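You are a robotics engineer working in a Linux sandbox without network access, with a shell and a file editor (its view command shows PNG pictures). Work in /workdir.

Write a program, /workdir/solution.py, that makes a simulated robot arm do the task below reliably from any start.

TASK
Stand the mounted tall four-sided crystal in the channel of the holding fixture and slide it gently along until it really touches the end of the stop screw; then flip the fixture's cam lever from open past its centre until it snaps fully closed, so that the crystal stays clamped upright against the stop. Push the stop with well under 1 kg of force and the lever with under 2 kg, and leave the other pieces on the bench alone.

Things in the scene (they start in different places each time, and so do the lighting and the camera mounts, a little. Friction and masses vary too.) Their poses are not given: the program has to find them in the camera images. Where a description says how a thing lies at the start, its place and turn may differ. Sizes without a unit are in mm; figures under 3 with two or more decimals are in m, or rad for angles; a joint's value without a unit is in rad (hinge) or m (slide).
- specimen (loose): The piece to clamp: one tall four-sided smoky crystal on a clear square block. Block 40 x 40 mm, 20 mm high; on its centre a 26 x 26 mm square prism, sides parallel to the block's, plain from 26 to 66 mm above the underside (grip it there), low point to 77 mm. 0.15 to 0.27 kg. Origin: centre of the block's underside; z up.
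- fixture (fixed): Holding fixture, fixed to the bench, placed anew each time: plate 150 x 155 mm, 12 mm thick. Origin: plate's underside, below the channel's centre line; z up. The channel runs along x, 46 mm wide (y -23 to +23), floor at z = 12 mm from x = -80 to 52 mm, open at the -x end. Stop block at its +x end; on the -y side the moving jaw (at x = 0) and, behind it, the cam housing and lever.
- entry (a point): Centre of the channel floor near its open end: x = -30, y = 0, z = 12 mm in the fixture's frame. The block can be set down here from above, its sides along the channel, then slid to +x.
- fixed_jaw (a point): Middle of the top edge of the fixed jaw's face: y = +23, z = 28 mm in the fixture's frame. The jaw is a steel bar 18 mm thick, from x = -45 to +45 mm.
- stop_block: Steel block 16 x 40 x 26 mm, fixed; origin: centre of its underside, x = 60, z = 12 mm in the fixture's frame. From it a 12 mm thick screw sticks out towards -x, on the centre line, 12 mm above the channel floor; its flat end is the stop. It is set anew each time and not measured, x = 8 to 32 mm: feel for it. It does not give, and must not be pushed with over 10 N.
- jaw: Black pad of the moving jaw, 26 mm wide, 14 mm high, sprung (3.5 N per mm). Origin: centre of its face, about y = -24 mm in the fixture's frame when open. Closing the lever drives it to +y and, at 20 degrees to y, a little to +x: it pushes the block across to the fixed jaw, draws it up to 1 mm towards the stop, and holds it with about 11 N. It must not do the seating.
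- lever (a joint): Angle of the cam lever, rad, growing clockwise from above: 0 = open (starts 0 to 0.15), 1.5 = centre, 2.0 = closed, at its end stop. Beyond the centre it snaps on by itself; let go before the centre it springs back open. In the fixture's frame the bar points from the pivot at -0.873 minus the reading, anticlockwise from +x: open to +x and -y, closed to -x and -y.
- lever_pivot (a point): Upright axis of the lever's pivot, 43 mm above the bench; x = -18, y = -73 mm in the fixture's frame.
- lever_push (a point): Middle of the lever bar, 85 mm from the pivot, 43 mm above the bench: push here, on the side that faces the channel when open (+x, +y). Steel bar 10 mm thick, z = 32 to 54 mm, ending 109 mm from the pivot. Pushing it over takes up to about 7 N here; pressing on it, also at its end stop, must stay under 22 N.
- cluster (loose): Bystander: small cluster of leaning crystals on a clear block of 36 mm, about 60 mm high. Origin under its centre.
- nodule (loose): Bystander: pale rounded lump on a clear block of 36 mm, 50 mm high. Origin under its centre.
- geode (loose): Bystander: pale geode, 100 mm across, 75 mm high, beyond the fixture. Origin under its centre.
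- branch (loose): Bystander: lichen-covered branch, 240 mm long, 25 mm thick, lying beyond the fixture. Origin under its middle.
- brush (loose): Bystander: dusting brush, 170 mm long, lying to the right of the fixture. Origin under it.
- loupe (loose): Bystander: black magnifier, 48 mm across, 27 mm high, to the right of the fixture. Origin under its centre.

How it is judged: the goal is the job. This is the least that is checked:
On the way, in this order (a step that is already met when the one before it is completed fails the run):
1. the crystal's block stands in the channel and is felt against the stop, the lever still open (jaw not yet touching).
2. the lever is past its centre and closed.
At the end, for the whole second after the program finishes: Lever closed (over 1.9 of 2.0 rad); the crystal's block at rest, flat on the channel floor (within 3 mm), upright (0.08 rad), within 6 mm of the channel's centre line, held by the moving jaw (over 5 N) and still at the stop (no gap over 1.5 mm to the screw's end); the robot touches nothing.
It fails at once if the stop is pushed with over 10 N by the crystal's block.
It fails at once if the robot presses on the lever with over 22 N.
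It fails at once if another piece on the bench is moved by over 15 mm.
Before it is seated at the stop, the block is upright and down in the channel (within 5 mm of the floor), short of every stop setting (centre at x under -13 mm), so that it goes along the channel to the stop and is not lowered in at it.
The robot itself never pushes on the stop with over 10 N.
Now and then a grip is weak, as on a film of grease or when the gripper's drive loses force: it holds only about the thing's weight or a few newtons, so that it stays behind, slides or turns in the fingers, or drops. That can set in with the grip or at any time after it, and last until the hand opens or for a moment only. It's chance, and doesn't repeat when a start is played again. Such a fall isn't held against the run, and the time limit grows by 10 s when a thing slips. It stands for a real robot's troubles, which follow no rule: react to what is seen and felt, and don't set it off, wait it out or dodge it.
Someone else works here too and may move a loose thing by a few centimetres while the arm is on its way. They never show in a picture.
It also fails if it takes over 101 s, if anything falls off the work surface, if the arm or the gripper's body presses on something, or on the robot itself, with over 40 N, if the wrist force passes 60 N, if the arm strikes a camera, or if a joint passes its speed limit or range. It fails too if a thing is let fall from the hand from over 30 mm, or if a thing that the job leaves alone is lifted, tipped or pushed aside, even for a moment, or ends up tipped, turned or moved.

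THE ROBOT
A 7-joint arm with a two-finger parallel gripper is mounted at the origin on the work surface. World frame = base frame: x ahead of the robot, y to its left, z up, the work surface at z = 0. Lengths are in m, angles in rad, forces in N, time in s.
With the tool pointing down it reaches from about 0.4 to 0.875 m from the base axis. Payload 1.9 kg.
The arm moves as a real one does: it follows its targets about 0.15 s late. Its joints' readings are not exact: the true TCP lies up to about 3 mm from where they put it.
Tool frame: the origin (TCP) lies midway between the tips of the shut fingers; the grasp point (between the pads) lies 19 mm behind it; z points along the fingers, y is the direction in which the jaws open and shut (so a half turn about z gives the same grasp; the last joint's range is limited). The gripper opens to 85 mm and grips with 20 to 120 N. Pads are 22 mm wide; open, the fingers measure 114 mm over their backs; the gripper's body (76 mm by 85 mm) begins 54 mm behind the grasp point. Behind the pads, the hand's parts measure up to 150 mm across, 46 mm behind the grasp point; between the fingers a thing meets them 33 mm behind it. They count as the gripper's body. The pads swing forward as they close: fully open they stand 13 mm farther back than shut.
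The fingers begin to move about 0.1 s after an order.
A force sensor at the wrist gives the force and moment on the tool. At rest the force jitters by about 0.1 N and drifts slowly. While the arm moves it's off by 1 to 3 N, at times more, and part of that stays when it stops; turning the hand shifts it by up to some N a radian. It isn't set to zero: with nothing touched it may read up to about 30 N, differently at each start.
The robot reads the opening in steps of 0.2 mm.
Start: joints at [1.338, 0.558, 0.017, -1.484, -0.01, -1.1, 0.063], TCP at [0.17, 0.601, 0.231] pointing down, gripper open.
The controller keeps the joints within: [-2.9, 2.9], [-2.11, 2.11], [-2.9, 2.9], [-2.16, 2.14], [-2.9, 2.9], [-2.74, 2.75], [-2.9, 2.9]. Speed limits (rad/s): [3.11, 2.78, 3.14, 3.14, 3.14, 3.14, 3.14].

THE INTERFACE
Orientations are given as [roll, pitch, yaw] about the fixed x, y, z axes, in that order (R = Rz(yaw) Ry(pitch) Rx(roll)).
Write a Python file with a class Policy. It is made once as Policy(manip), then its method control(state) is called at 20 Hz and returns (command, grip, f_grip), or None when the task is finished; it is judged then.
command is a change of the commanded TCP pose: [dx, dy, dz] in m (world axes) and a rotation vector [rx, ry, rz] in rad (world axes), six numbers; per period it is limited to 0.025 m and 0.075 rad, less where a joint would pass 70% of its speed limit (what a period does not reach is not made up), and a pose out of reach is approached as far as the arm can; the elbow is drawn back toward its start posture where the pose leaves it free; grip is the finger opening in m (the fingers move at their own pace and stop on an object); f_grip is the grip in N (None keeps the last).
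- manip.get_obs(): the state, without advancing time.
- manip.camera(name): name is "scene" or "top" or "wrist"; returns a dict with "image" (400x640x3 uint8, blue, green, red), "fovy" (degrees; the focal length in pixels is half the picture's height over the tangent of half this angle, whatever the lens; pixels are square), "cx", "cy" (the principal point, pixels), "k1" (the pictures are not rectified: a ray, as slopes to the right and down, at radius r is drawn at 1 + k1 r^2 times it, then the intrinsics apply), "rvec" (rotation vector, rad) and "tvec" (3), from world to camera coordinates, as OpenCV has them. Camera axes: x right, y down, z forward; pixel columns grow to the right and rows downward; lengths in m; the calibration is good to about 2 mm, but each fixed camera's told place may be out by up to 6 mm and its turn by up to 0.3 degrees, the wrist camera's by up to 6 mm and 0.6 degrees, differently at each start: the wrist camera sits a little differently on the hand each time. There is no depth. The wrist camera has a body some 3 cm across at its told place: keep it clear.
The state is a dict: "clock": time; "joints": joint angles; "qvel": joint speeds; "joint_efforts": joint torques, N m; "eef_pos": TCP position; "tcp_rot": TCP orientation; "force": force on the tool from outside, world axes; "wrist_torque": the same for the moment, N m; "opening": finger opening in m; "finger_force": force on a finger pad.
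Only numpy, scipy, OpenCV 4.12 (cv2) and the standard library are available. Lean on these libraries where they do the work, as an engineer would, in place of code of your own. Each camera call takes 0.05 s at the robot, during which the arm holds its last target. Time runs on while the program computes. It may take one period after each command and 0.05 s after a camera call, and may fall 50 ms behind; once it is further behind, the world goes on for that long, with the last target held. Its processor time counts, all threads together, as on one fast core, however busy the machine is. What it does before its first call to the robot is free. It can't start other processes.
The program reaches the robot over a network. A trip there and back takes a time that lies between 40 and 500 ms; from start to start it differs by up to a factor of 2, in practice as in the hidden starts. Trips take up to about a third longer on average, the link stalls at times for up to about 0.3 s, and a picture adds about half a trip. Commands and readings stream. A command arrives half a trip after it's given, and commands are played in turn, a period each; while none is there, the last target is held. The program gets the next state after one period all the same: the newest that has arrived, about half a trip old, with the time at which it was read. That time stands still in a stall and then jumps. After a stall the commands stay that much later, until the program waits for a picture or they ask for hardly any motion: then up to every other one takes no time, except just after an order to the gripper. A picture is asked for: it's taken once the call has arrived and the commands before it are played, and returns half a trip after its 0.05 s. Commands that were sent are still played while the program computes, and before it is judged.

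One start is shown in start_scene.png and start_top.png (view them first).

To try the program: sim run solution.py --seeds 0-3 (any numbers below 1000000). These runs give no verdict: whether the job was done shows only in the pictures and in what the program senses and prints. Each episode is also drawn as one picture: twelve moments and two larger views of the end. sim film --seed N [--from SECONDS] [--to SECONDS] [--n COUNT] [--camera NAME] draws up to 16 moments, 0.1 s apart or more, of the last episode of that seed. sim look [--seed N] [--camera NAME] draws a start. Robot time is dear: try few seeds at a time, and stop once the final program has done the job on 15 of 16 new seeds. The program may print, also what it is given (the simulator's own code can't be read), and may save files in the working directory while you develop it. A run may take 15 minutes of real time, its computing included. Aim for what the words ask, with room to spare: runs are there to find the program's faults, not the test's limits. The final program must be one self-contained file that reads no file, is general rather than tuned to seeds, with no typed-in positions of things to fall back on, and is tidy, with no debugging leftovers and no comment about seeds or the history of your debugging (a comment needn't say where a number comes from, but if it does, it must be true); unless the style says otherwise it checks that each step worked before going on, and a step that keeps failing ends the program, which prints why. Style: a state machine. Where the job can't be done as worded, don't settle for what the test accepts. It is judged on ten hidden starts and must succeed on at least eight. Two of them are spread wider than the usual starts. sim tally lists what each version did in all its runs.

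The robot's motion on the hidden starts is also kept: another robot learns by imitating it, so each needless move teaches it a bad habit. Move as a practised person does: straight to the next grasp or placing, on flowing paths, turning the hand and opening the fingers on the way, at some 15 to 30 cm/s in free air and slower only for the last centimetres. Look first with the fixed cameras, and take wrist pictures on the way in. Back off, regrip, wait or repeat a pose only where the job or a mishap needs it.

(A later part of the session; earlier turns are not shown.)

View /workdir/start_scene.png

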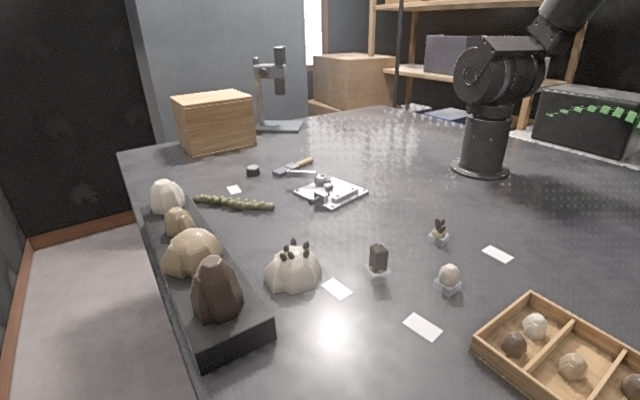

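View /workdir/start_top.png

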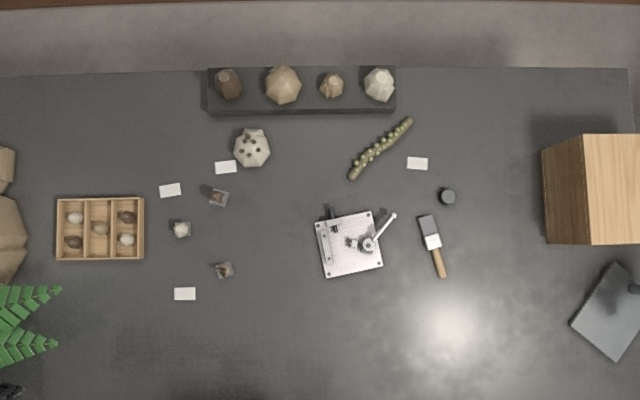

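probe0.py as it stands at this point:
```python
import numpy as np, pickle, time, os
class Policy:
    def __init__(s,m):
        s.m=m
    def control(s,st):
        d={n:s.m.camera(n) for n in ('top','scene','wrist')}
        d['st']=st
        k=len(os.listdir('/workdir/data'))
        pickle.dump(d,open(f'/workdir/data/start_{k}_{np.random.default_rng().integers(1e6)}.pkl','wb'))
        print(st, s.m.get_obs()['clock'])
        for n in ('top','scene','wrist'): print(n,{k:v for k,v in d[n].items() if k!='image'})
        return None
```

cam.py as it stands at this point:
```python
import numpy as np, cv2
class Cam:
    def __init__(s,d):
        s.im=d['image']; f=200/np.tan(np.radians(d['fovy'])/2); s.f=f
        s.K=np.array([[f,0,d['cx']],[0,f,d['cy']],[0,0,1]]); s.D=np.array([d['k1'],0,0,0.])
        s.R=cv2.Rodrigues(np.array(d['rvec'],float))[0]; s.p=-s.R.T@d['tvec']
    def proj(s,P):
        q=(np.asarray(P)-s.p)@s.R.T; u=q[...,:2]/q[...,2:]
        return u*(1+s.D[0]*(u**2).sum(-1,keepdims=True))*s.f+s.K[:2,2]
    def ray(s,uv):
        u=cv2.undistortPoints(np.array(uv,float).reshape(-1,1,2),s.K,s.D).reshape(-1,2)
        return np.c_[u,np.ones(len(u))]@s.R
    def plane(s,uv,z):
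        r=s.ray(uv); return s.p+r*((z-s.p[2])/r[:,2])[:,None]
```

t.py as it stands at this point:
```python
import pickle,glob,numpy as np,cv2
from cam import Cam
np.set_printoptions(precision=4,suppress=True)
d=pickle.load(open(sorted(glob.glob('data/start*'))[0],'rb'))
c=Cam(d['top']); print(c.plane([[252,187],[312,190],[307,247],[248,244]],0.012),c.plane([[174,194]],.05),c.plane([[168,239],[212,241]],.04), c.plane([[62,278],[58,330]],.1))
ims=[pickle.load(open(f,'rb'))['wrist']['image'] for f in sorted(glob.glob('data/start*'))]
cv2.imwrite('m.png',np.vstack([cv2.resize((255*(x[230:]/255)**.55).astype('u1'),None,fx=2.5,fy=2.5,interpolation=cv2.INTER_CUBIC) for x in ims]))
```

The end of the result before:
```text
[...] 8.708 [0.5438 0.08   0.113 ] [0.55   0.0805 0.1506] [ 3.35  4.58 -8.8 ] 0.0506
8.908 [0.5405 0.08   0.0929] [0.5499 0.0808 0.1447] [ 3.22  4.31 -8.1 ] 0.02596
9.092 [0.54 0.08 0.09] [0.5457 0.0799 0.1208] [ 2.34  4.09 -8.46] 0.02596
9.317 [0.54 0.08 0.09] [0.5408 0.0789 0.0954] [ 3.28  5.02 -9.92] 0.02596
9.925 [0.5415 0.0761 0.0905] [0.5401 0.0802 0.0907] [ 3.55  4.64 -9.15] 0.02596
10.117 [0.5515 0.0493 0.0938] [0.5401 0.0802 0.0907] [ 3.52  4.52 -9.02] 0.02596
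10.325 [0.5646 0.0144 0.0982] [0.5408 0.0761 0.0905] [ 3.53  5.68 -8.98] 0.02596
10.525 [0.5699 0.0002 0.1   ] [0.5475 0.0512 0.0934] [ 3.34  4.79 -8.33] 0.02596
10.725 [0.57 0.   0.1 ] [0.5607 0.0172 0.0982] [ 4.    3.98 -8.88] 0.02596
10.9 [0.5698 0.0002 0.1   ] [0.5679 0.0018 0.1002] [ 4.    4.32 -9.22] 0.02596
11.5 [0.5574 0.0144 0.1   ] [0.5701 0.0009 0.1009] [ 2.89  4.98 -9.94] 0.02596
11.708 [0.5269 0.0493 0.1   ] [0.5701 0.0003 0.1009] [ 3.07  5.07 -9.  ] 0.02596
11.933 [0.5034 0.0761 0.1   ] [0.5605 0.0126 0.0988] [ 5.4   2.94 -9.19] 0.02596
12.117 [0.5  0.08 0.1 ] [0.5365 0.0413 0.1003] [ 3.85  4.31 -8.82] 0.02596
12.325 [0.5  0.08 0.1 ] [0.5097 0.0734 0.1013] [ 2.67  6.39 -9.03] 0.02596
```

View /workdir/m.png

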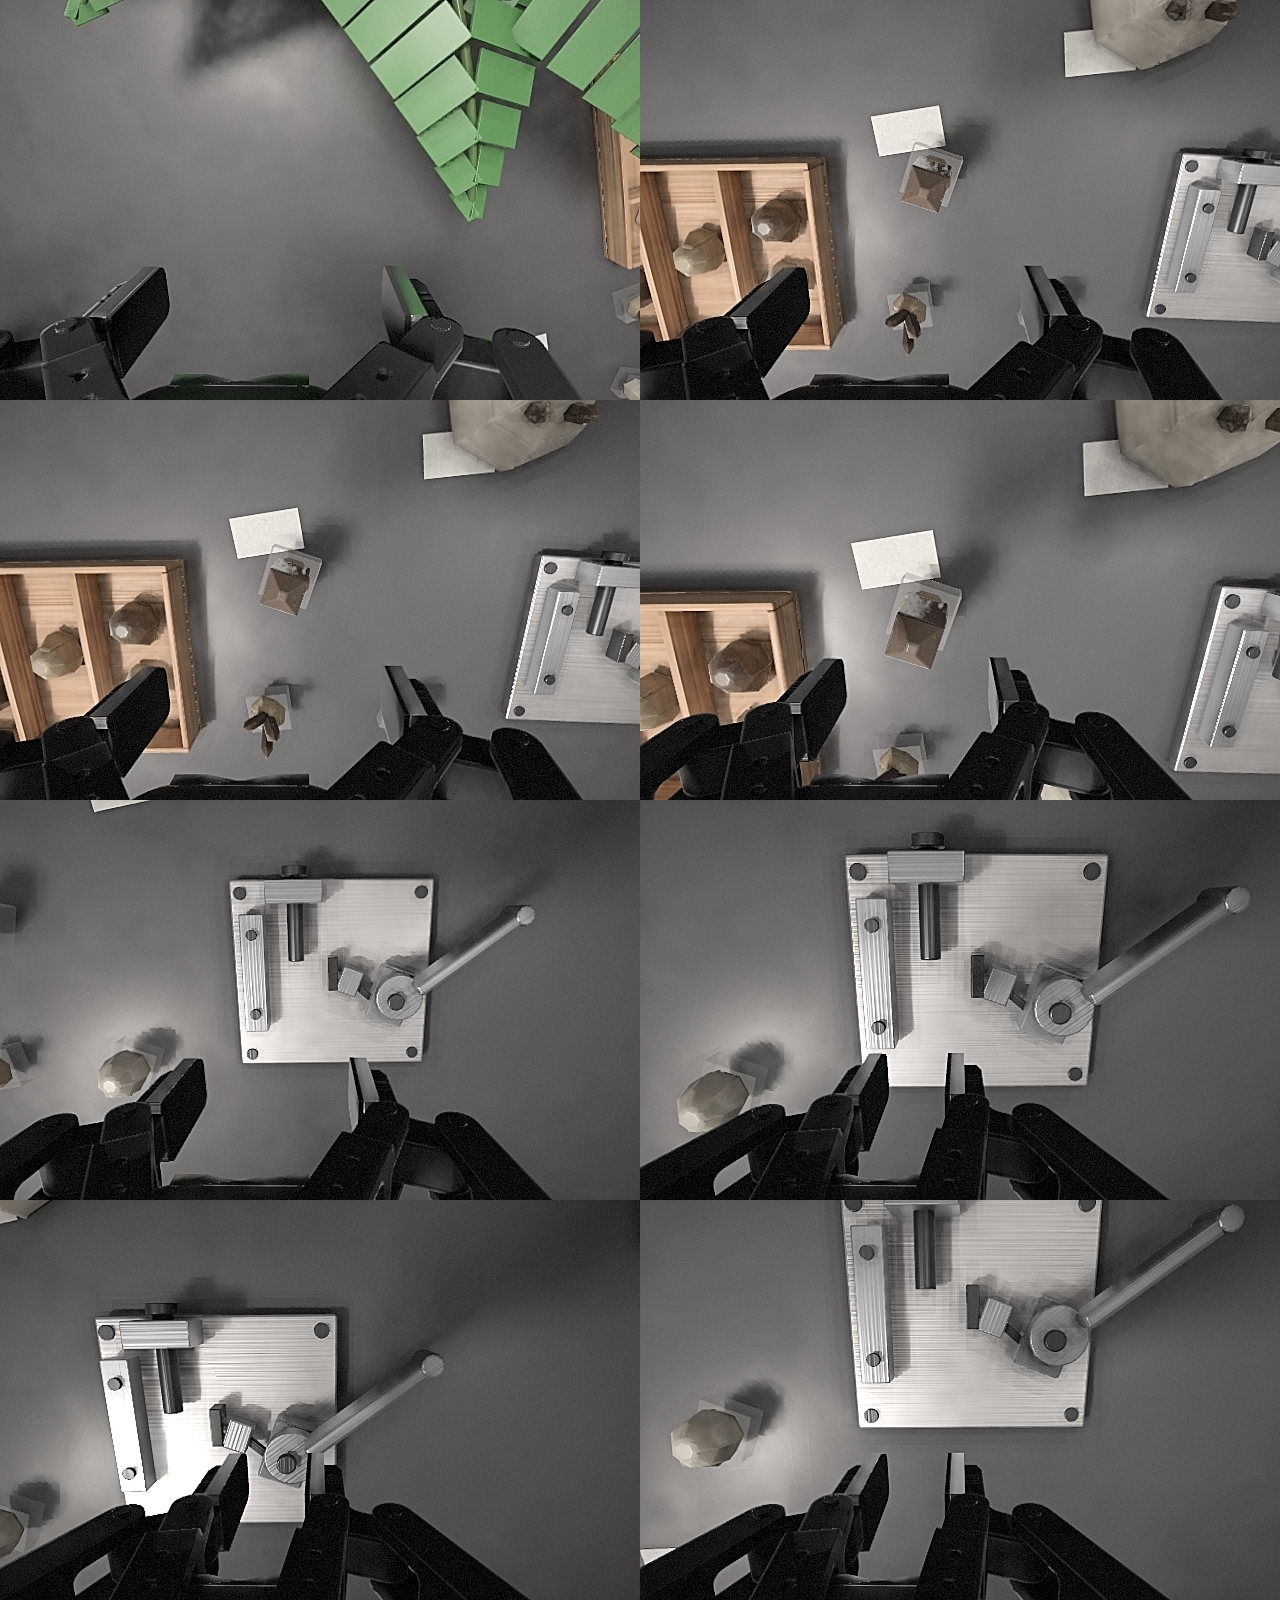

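```bash
cd /workdir; python3 -c "
import pickle,cv2,numpy as np
p,l=pickle.load(open('data/probe1.pkl','rb'))
z=lambda x,f:cv2.resize(x,None,fx=f,fy=f,interpolation=cv2.INTER_CUBIC)
cv2.imwrite('m.png',z(p[7]['image'][20:310,190:630],3.5))
cv2.imwrite('m2.png',np.hstack([z(p[4]['image'][120:230,235:345],7),z(p[5]['image'][165:275,230:340],7)]))
"
```

View /workdir/m.png

View /workdir/m2.png

View /workdir/pics/film_3_0.png

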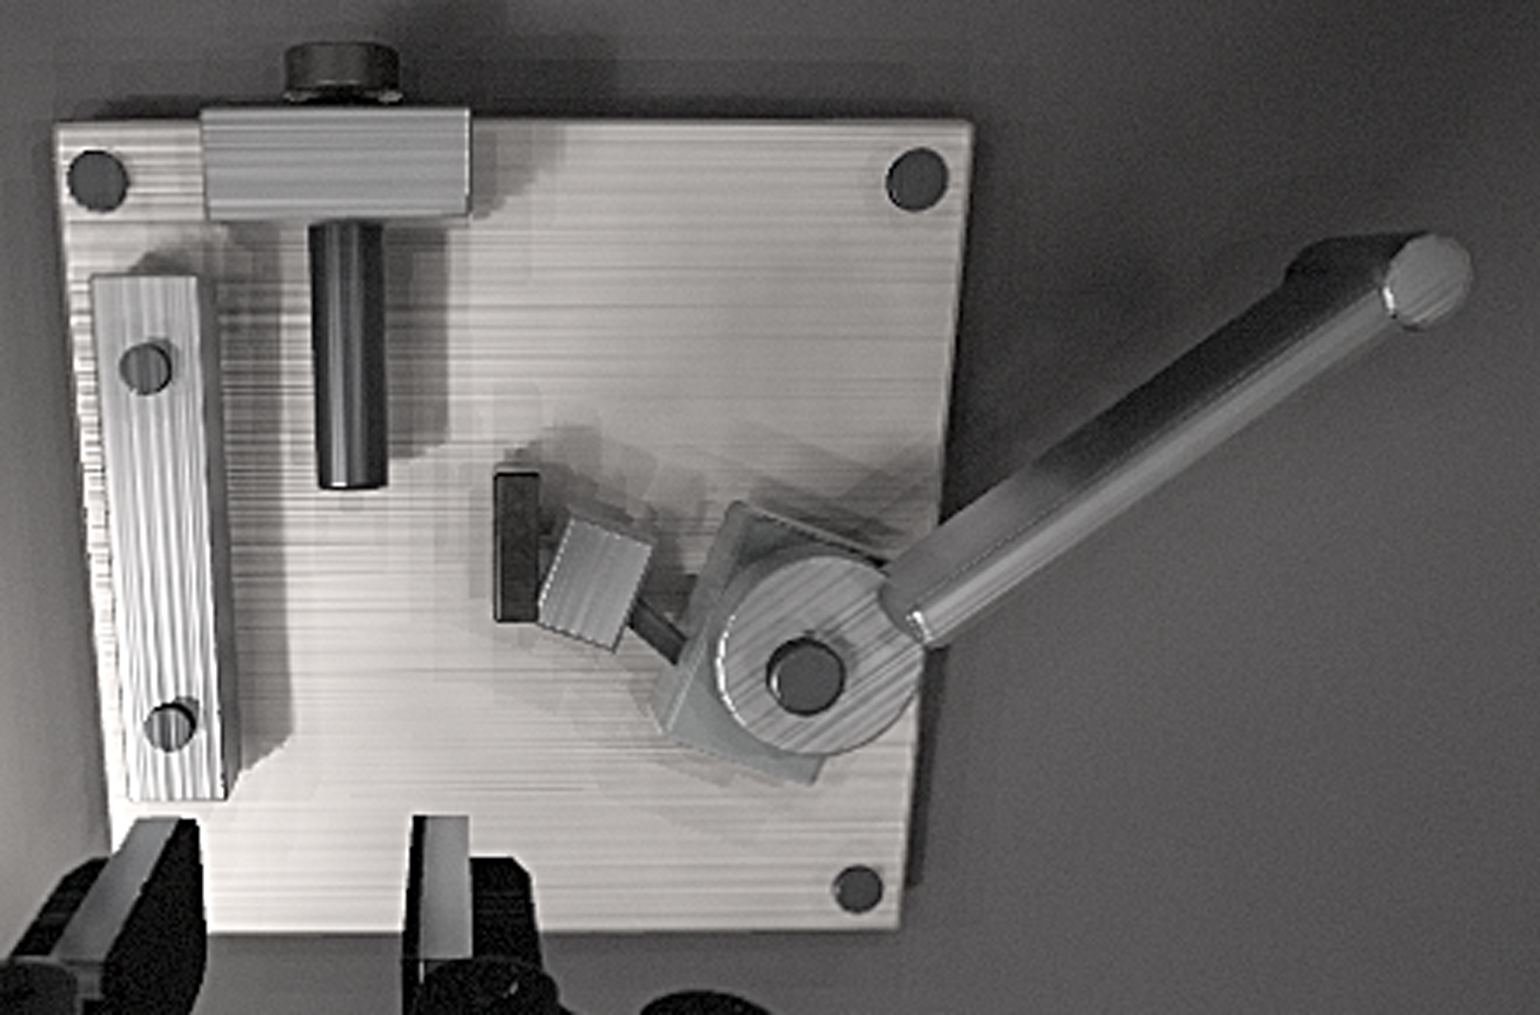

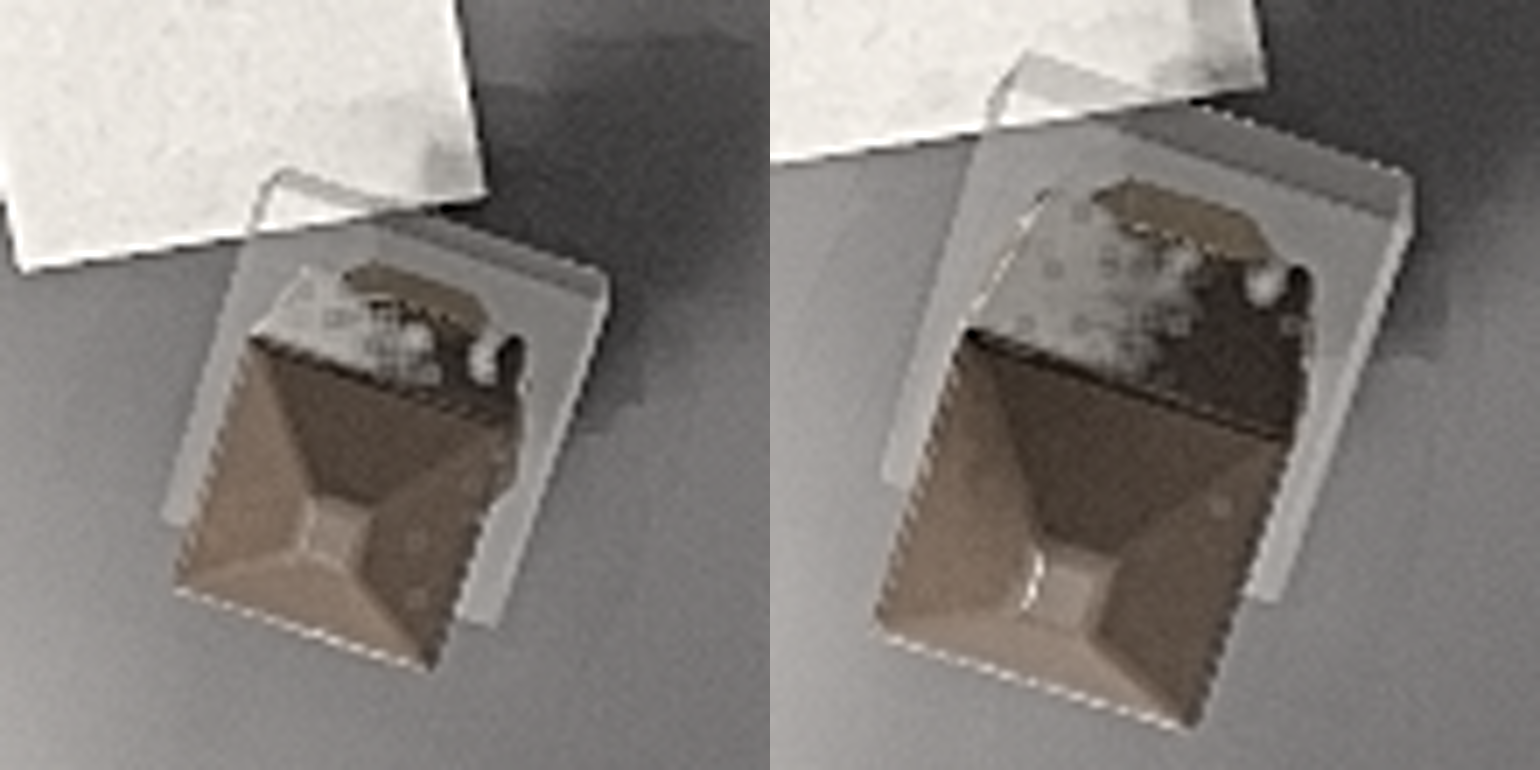

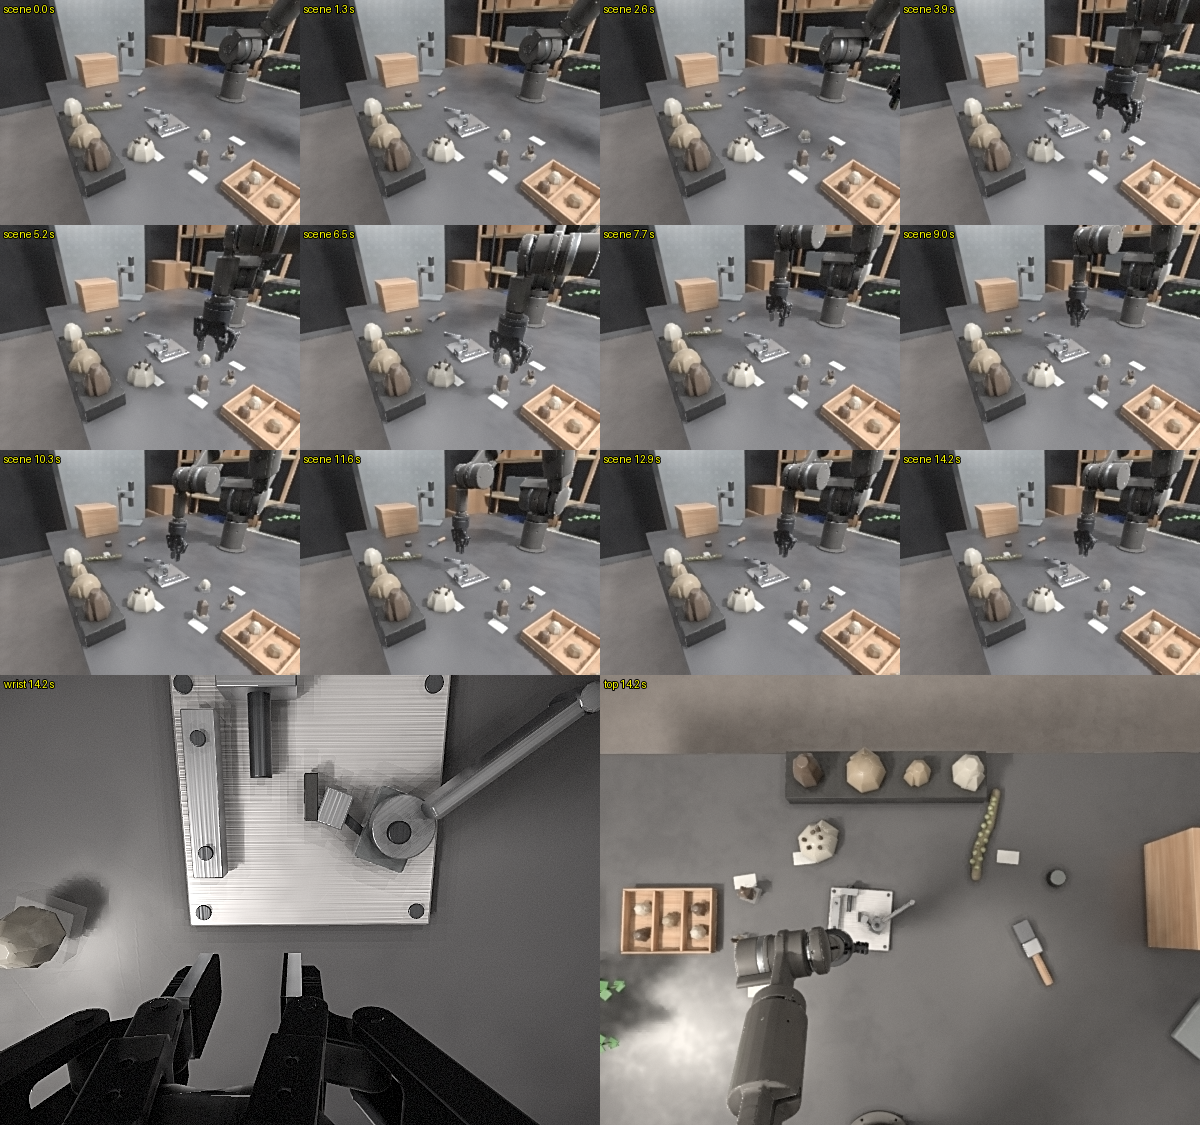

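```bash
cd /workdir; sed -i '/print/d' probe0.py; sim run probe0.py --seeds 2-15 | grep seed; cat > t.py <<'E'
import pickle,glob,numpy as np,cv2
from cam import Cam
fs=sorted(glob.glob('data/start*'),key=lambda f:int(f.split('_')[1]))
D=[pickle.load(open(f,'rb')) for f in fs]
cv2.imwrite('m.png',np.vstack([np.hstack([d['top']['image'][100:320,90:490] for d in D[i:i+4]]) for i in range(0,16,4)]))
cv2.imwrite('m2.png',np.vstack([np.hstack([d['scene']['image'][130:350,200:600] for d in D[i:i+4]]) for i in range(0,16,4)]))
cv2.imwrite('m3.png',np.vstack([np.hstack([d['wrist']['image'][220:400,60:500] for d in D[i:i+4]]) for i in range(0,16,4)]))
E
python3 t.py
```

View /workdir/m.png

View /workdir/m2.png

View /workdir/m3.png

```text
seed 2: ran (2.48 s)
seed 3: ran (2.87 s)
seed 4: ran (2.38 s)
seed 5: ran (3.2 s)
seed 6: ran (3.14 s)
seed 7: ran (2.76 s)
seed 8: ran (2.79 s)
seed 9: ran (2.9 s)
seed 10: ran (2.85 s)
seed 11: ran (3.12 s)
seed 12: ran (2.71 s)
seed 13: ran (3.23 s)
seed 14: ran (2.4 s)
seed 15: ran (2.83 s)
```

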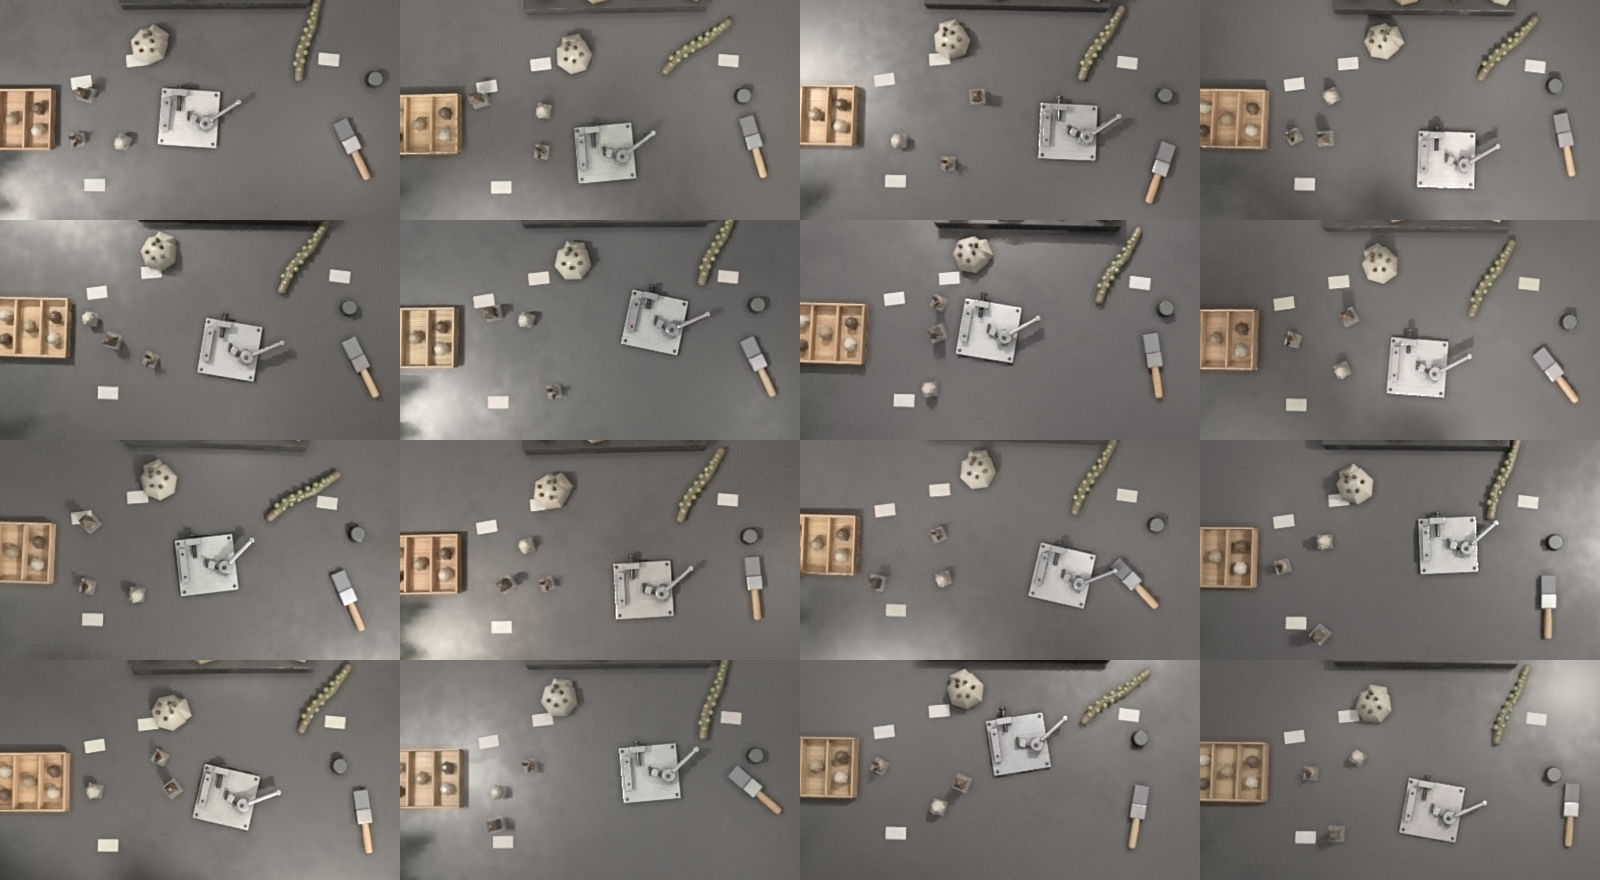

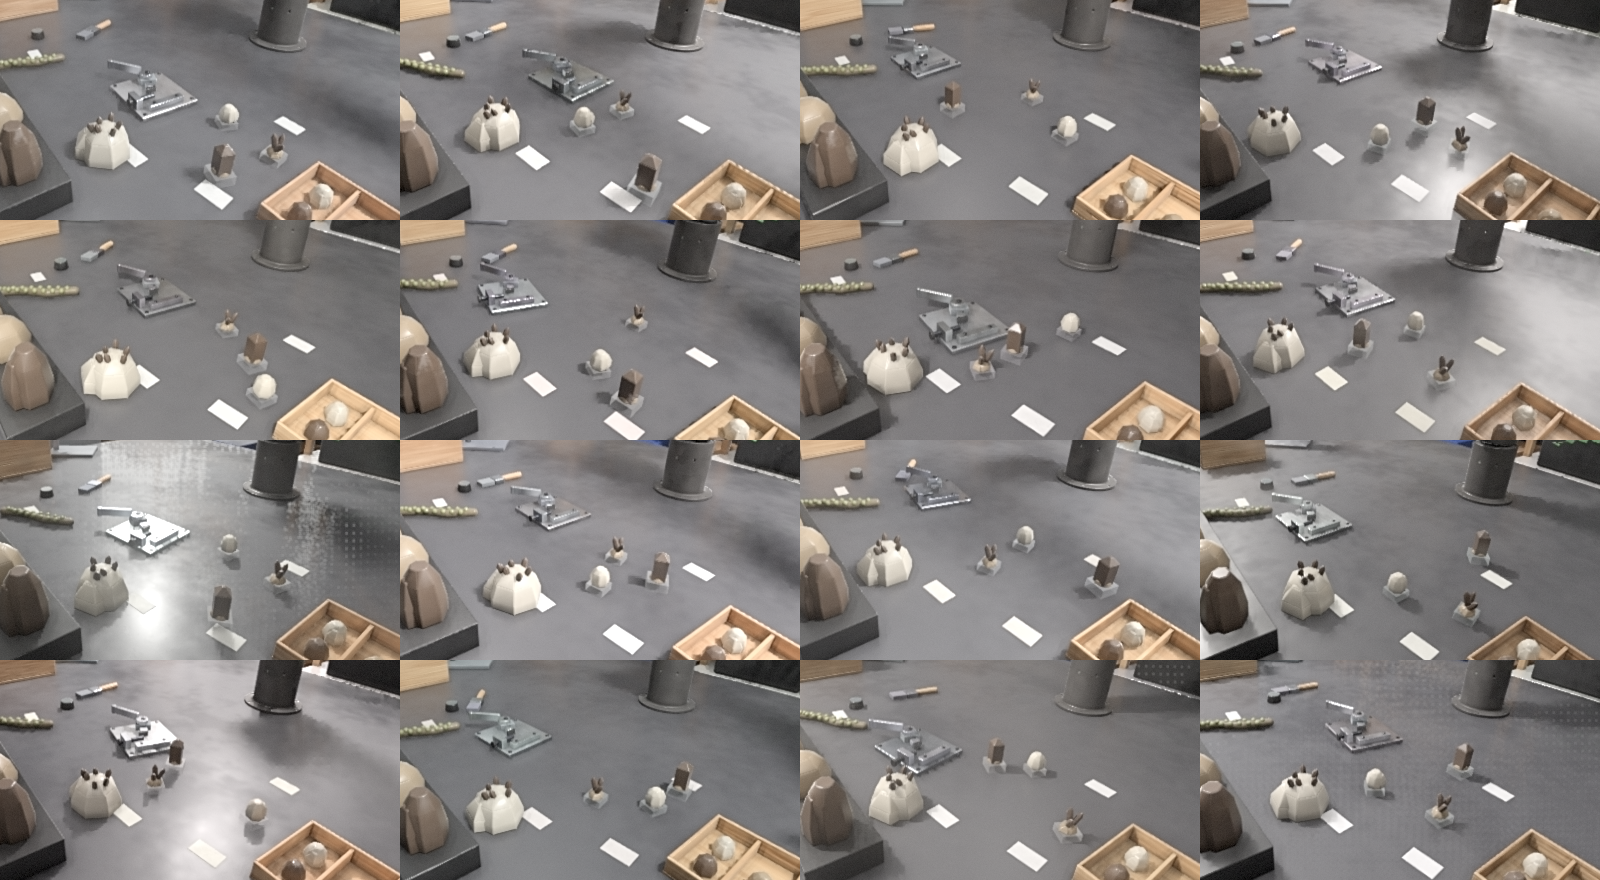

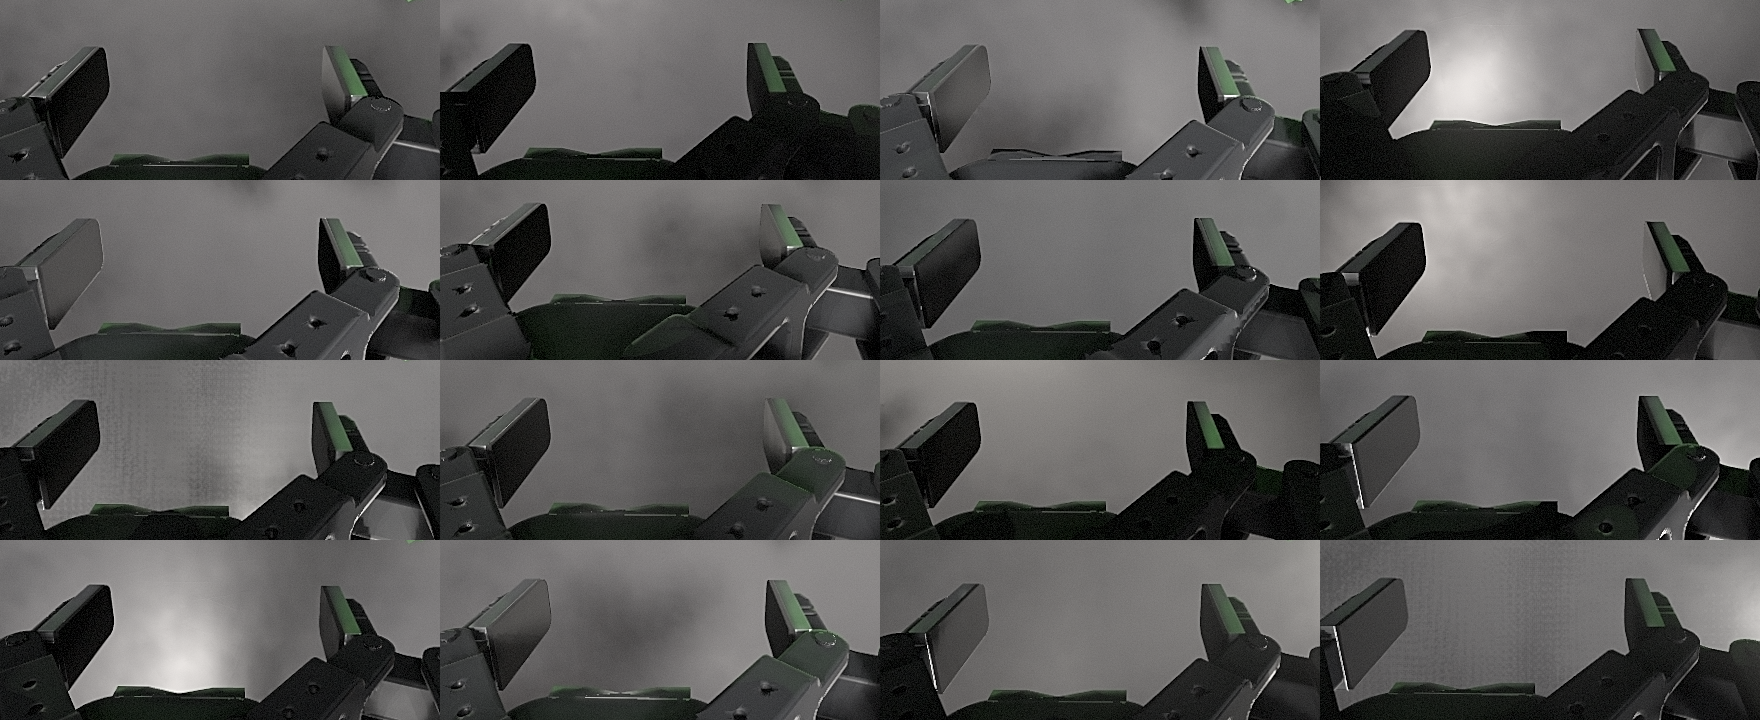

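```bash
cd /workdir; cat > t.py <<'E'
import pickle,glob,numpy as np,cv2
from cam import Cam
from scipy.spatial.transform import Rotation as Ro
np.set_printoptions(precision=1,suppress=True,linewidth=200)
fs=sorted(glob.glob('data/start*'),key=lambda f:int(f.split('_')[1]))
D=[pickle.load(open(f,'rb')) for f in fs]
d=D[0];c=Cam(d['wrist']);Rt=Ro.from_euler('xyz',d['st']['tcp_rot']).as_matrix()
out=[]
for k in (0,1,12,6):
  im=cv2.resize((255*(D[k]['wrist']['image'][240:400,80:460]/255)**.6).astype('u1'),None,fx=4,fy=4,interpolation=cv2.INTER_CUBIC)
  for sy in(-1,1):
    P=np.array([[x,sy*y,z] for x in(-11,11) for y in (42.6,50) for z in(-13,-50)])/1e3
    uv=(c.proj(P@Rt.T+d['st']['eef_pos'])-[80,240]+.5)*4
    for i in range(8):
        for b in(1,2,4):
            if i<i^b: cv2.line(im,tuple(uv[i].astype(int)),tuple(uv[i^b].astype(int)),(0,0,255),1)
  out.append(im)
cv2.imwrite('m.png',np.vstack(out[:3]))
p,l=pickle.load(open('data/probe1.pkl','rb'))
c=Cam(p[7]['image'] is None or p[7])
def u(x,y): return [(x+.5)/3.5-.5+190,(y+.5)/3.5-.5+20]
from scipy.optimize import least_squares
obj=np.array([[70,50,12],[70,-105,12],[-80,-105,12],[45,41,28],[45,23,28],[-45,23,28],[-45,41,28],[68,20,38],[68,-20,38],[52,-20,38],[52,20,38]],float)
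img=np.array([u(*a) for a in [(56,122),(974,121),(899,930),(91,275),(197,275),(225,799),(129,799),(201,108),(471,107),(470,215),(207,218)]])
ok,r,t=cv2.solvePnP(obj,img,c.K,c.D); print(cv2.projectPoints(obj,r,t,c.K,c.D)[0][:,0]-img)
c.R=cv2.Rodrigues(r)[0];c.p=(-c.R.T@t).ravel();print(c.p)
for n,z,a in [('bolts',13,[(98,181),(917,179),(858,889),(887,179),(948,179)]),('jb',30,[(145,369),(168,727),(120,369)]),('piv',56,[(805,677),(765,677)]),('pad',27,[(495,472),(539,472),(495,621)]),('screw',24,[(318,487),(388,487)]),('knob',56,[(1428,281),(1383,290)])]:
    print(n,c.plane([u(*b) for b in a],z))
E
python3 t.py
```

View /workdir/m.png

```text
[[-0.6  0.1]
 [-0.4  0.1]
 [ 0.2  0.5]
 [-0.4 -0.9]
 [ 1.3 -1.1]
 [ 1.1 -0.2]
 [-0.3 -0.2]
 [-0.2 -0.1]
 [-0.2 -0.2]
 [ 0.1  1.2]
 [-0.4  0.7]]
[ 36.8 -18.9 234.9]
bolts [[  60.5   42.9   13. ]
 [  60.6  -95.9   13. ]
 [ -70.2  -95.6   13. ]
 [  60.5  -90.8   13. ]
 [  60.6 -101.2   13. ]]
jb [[ 29.8  32.5  30. ]
 [-31.   32.5  30. ]
 [ 29.8  36.6  30. ]]
piv [[-14.8 -70.   56. ]
 [-14.8 -64.   56. ]]
pad [[ 12.6 -24.1  27. ]
 [ 12.6 -31.5  27. ]
 [-13.  -24.2  27. ]]
screw [[ 9.8  5.8 24. ]
 [ 9.7 -6.  24. ]]
knob [[  43.  -155.1   56. ]
 [  41.7 -148.7   56. ]]
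```

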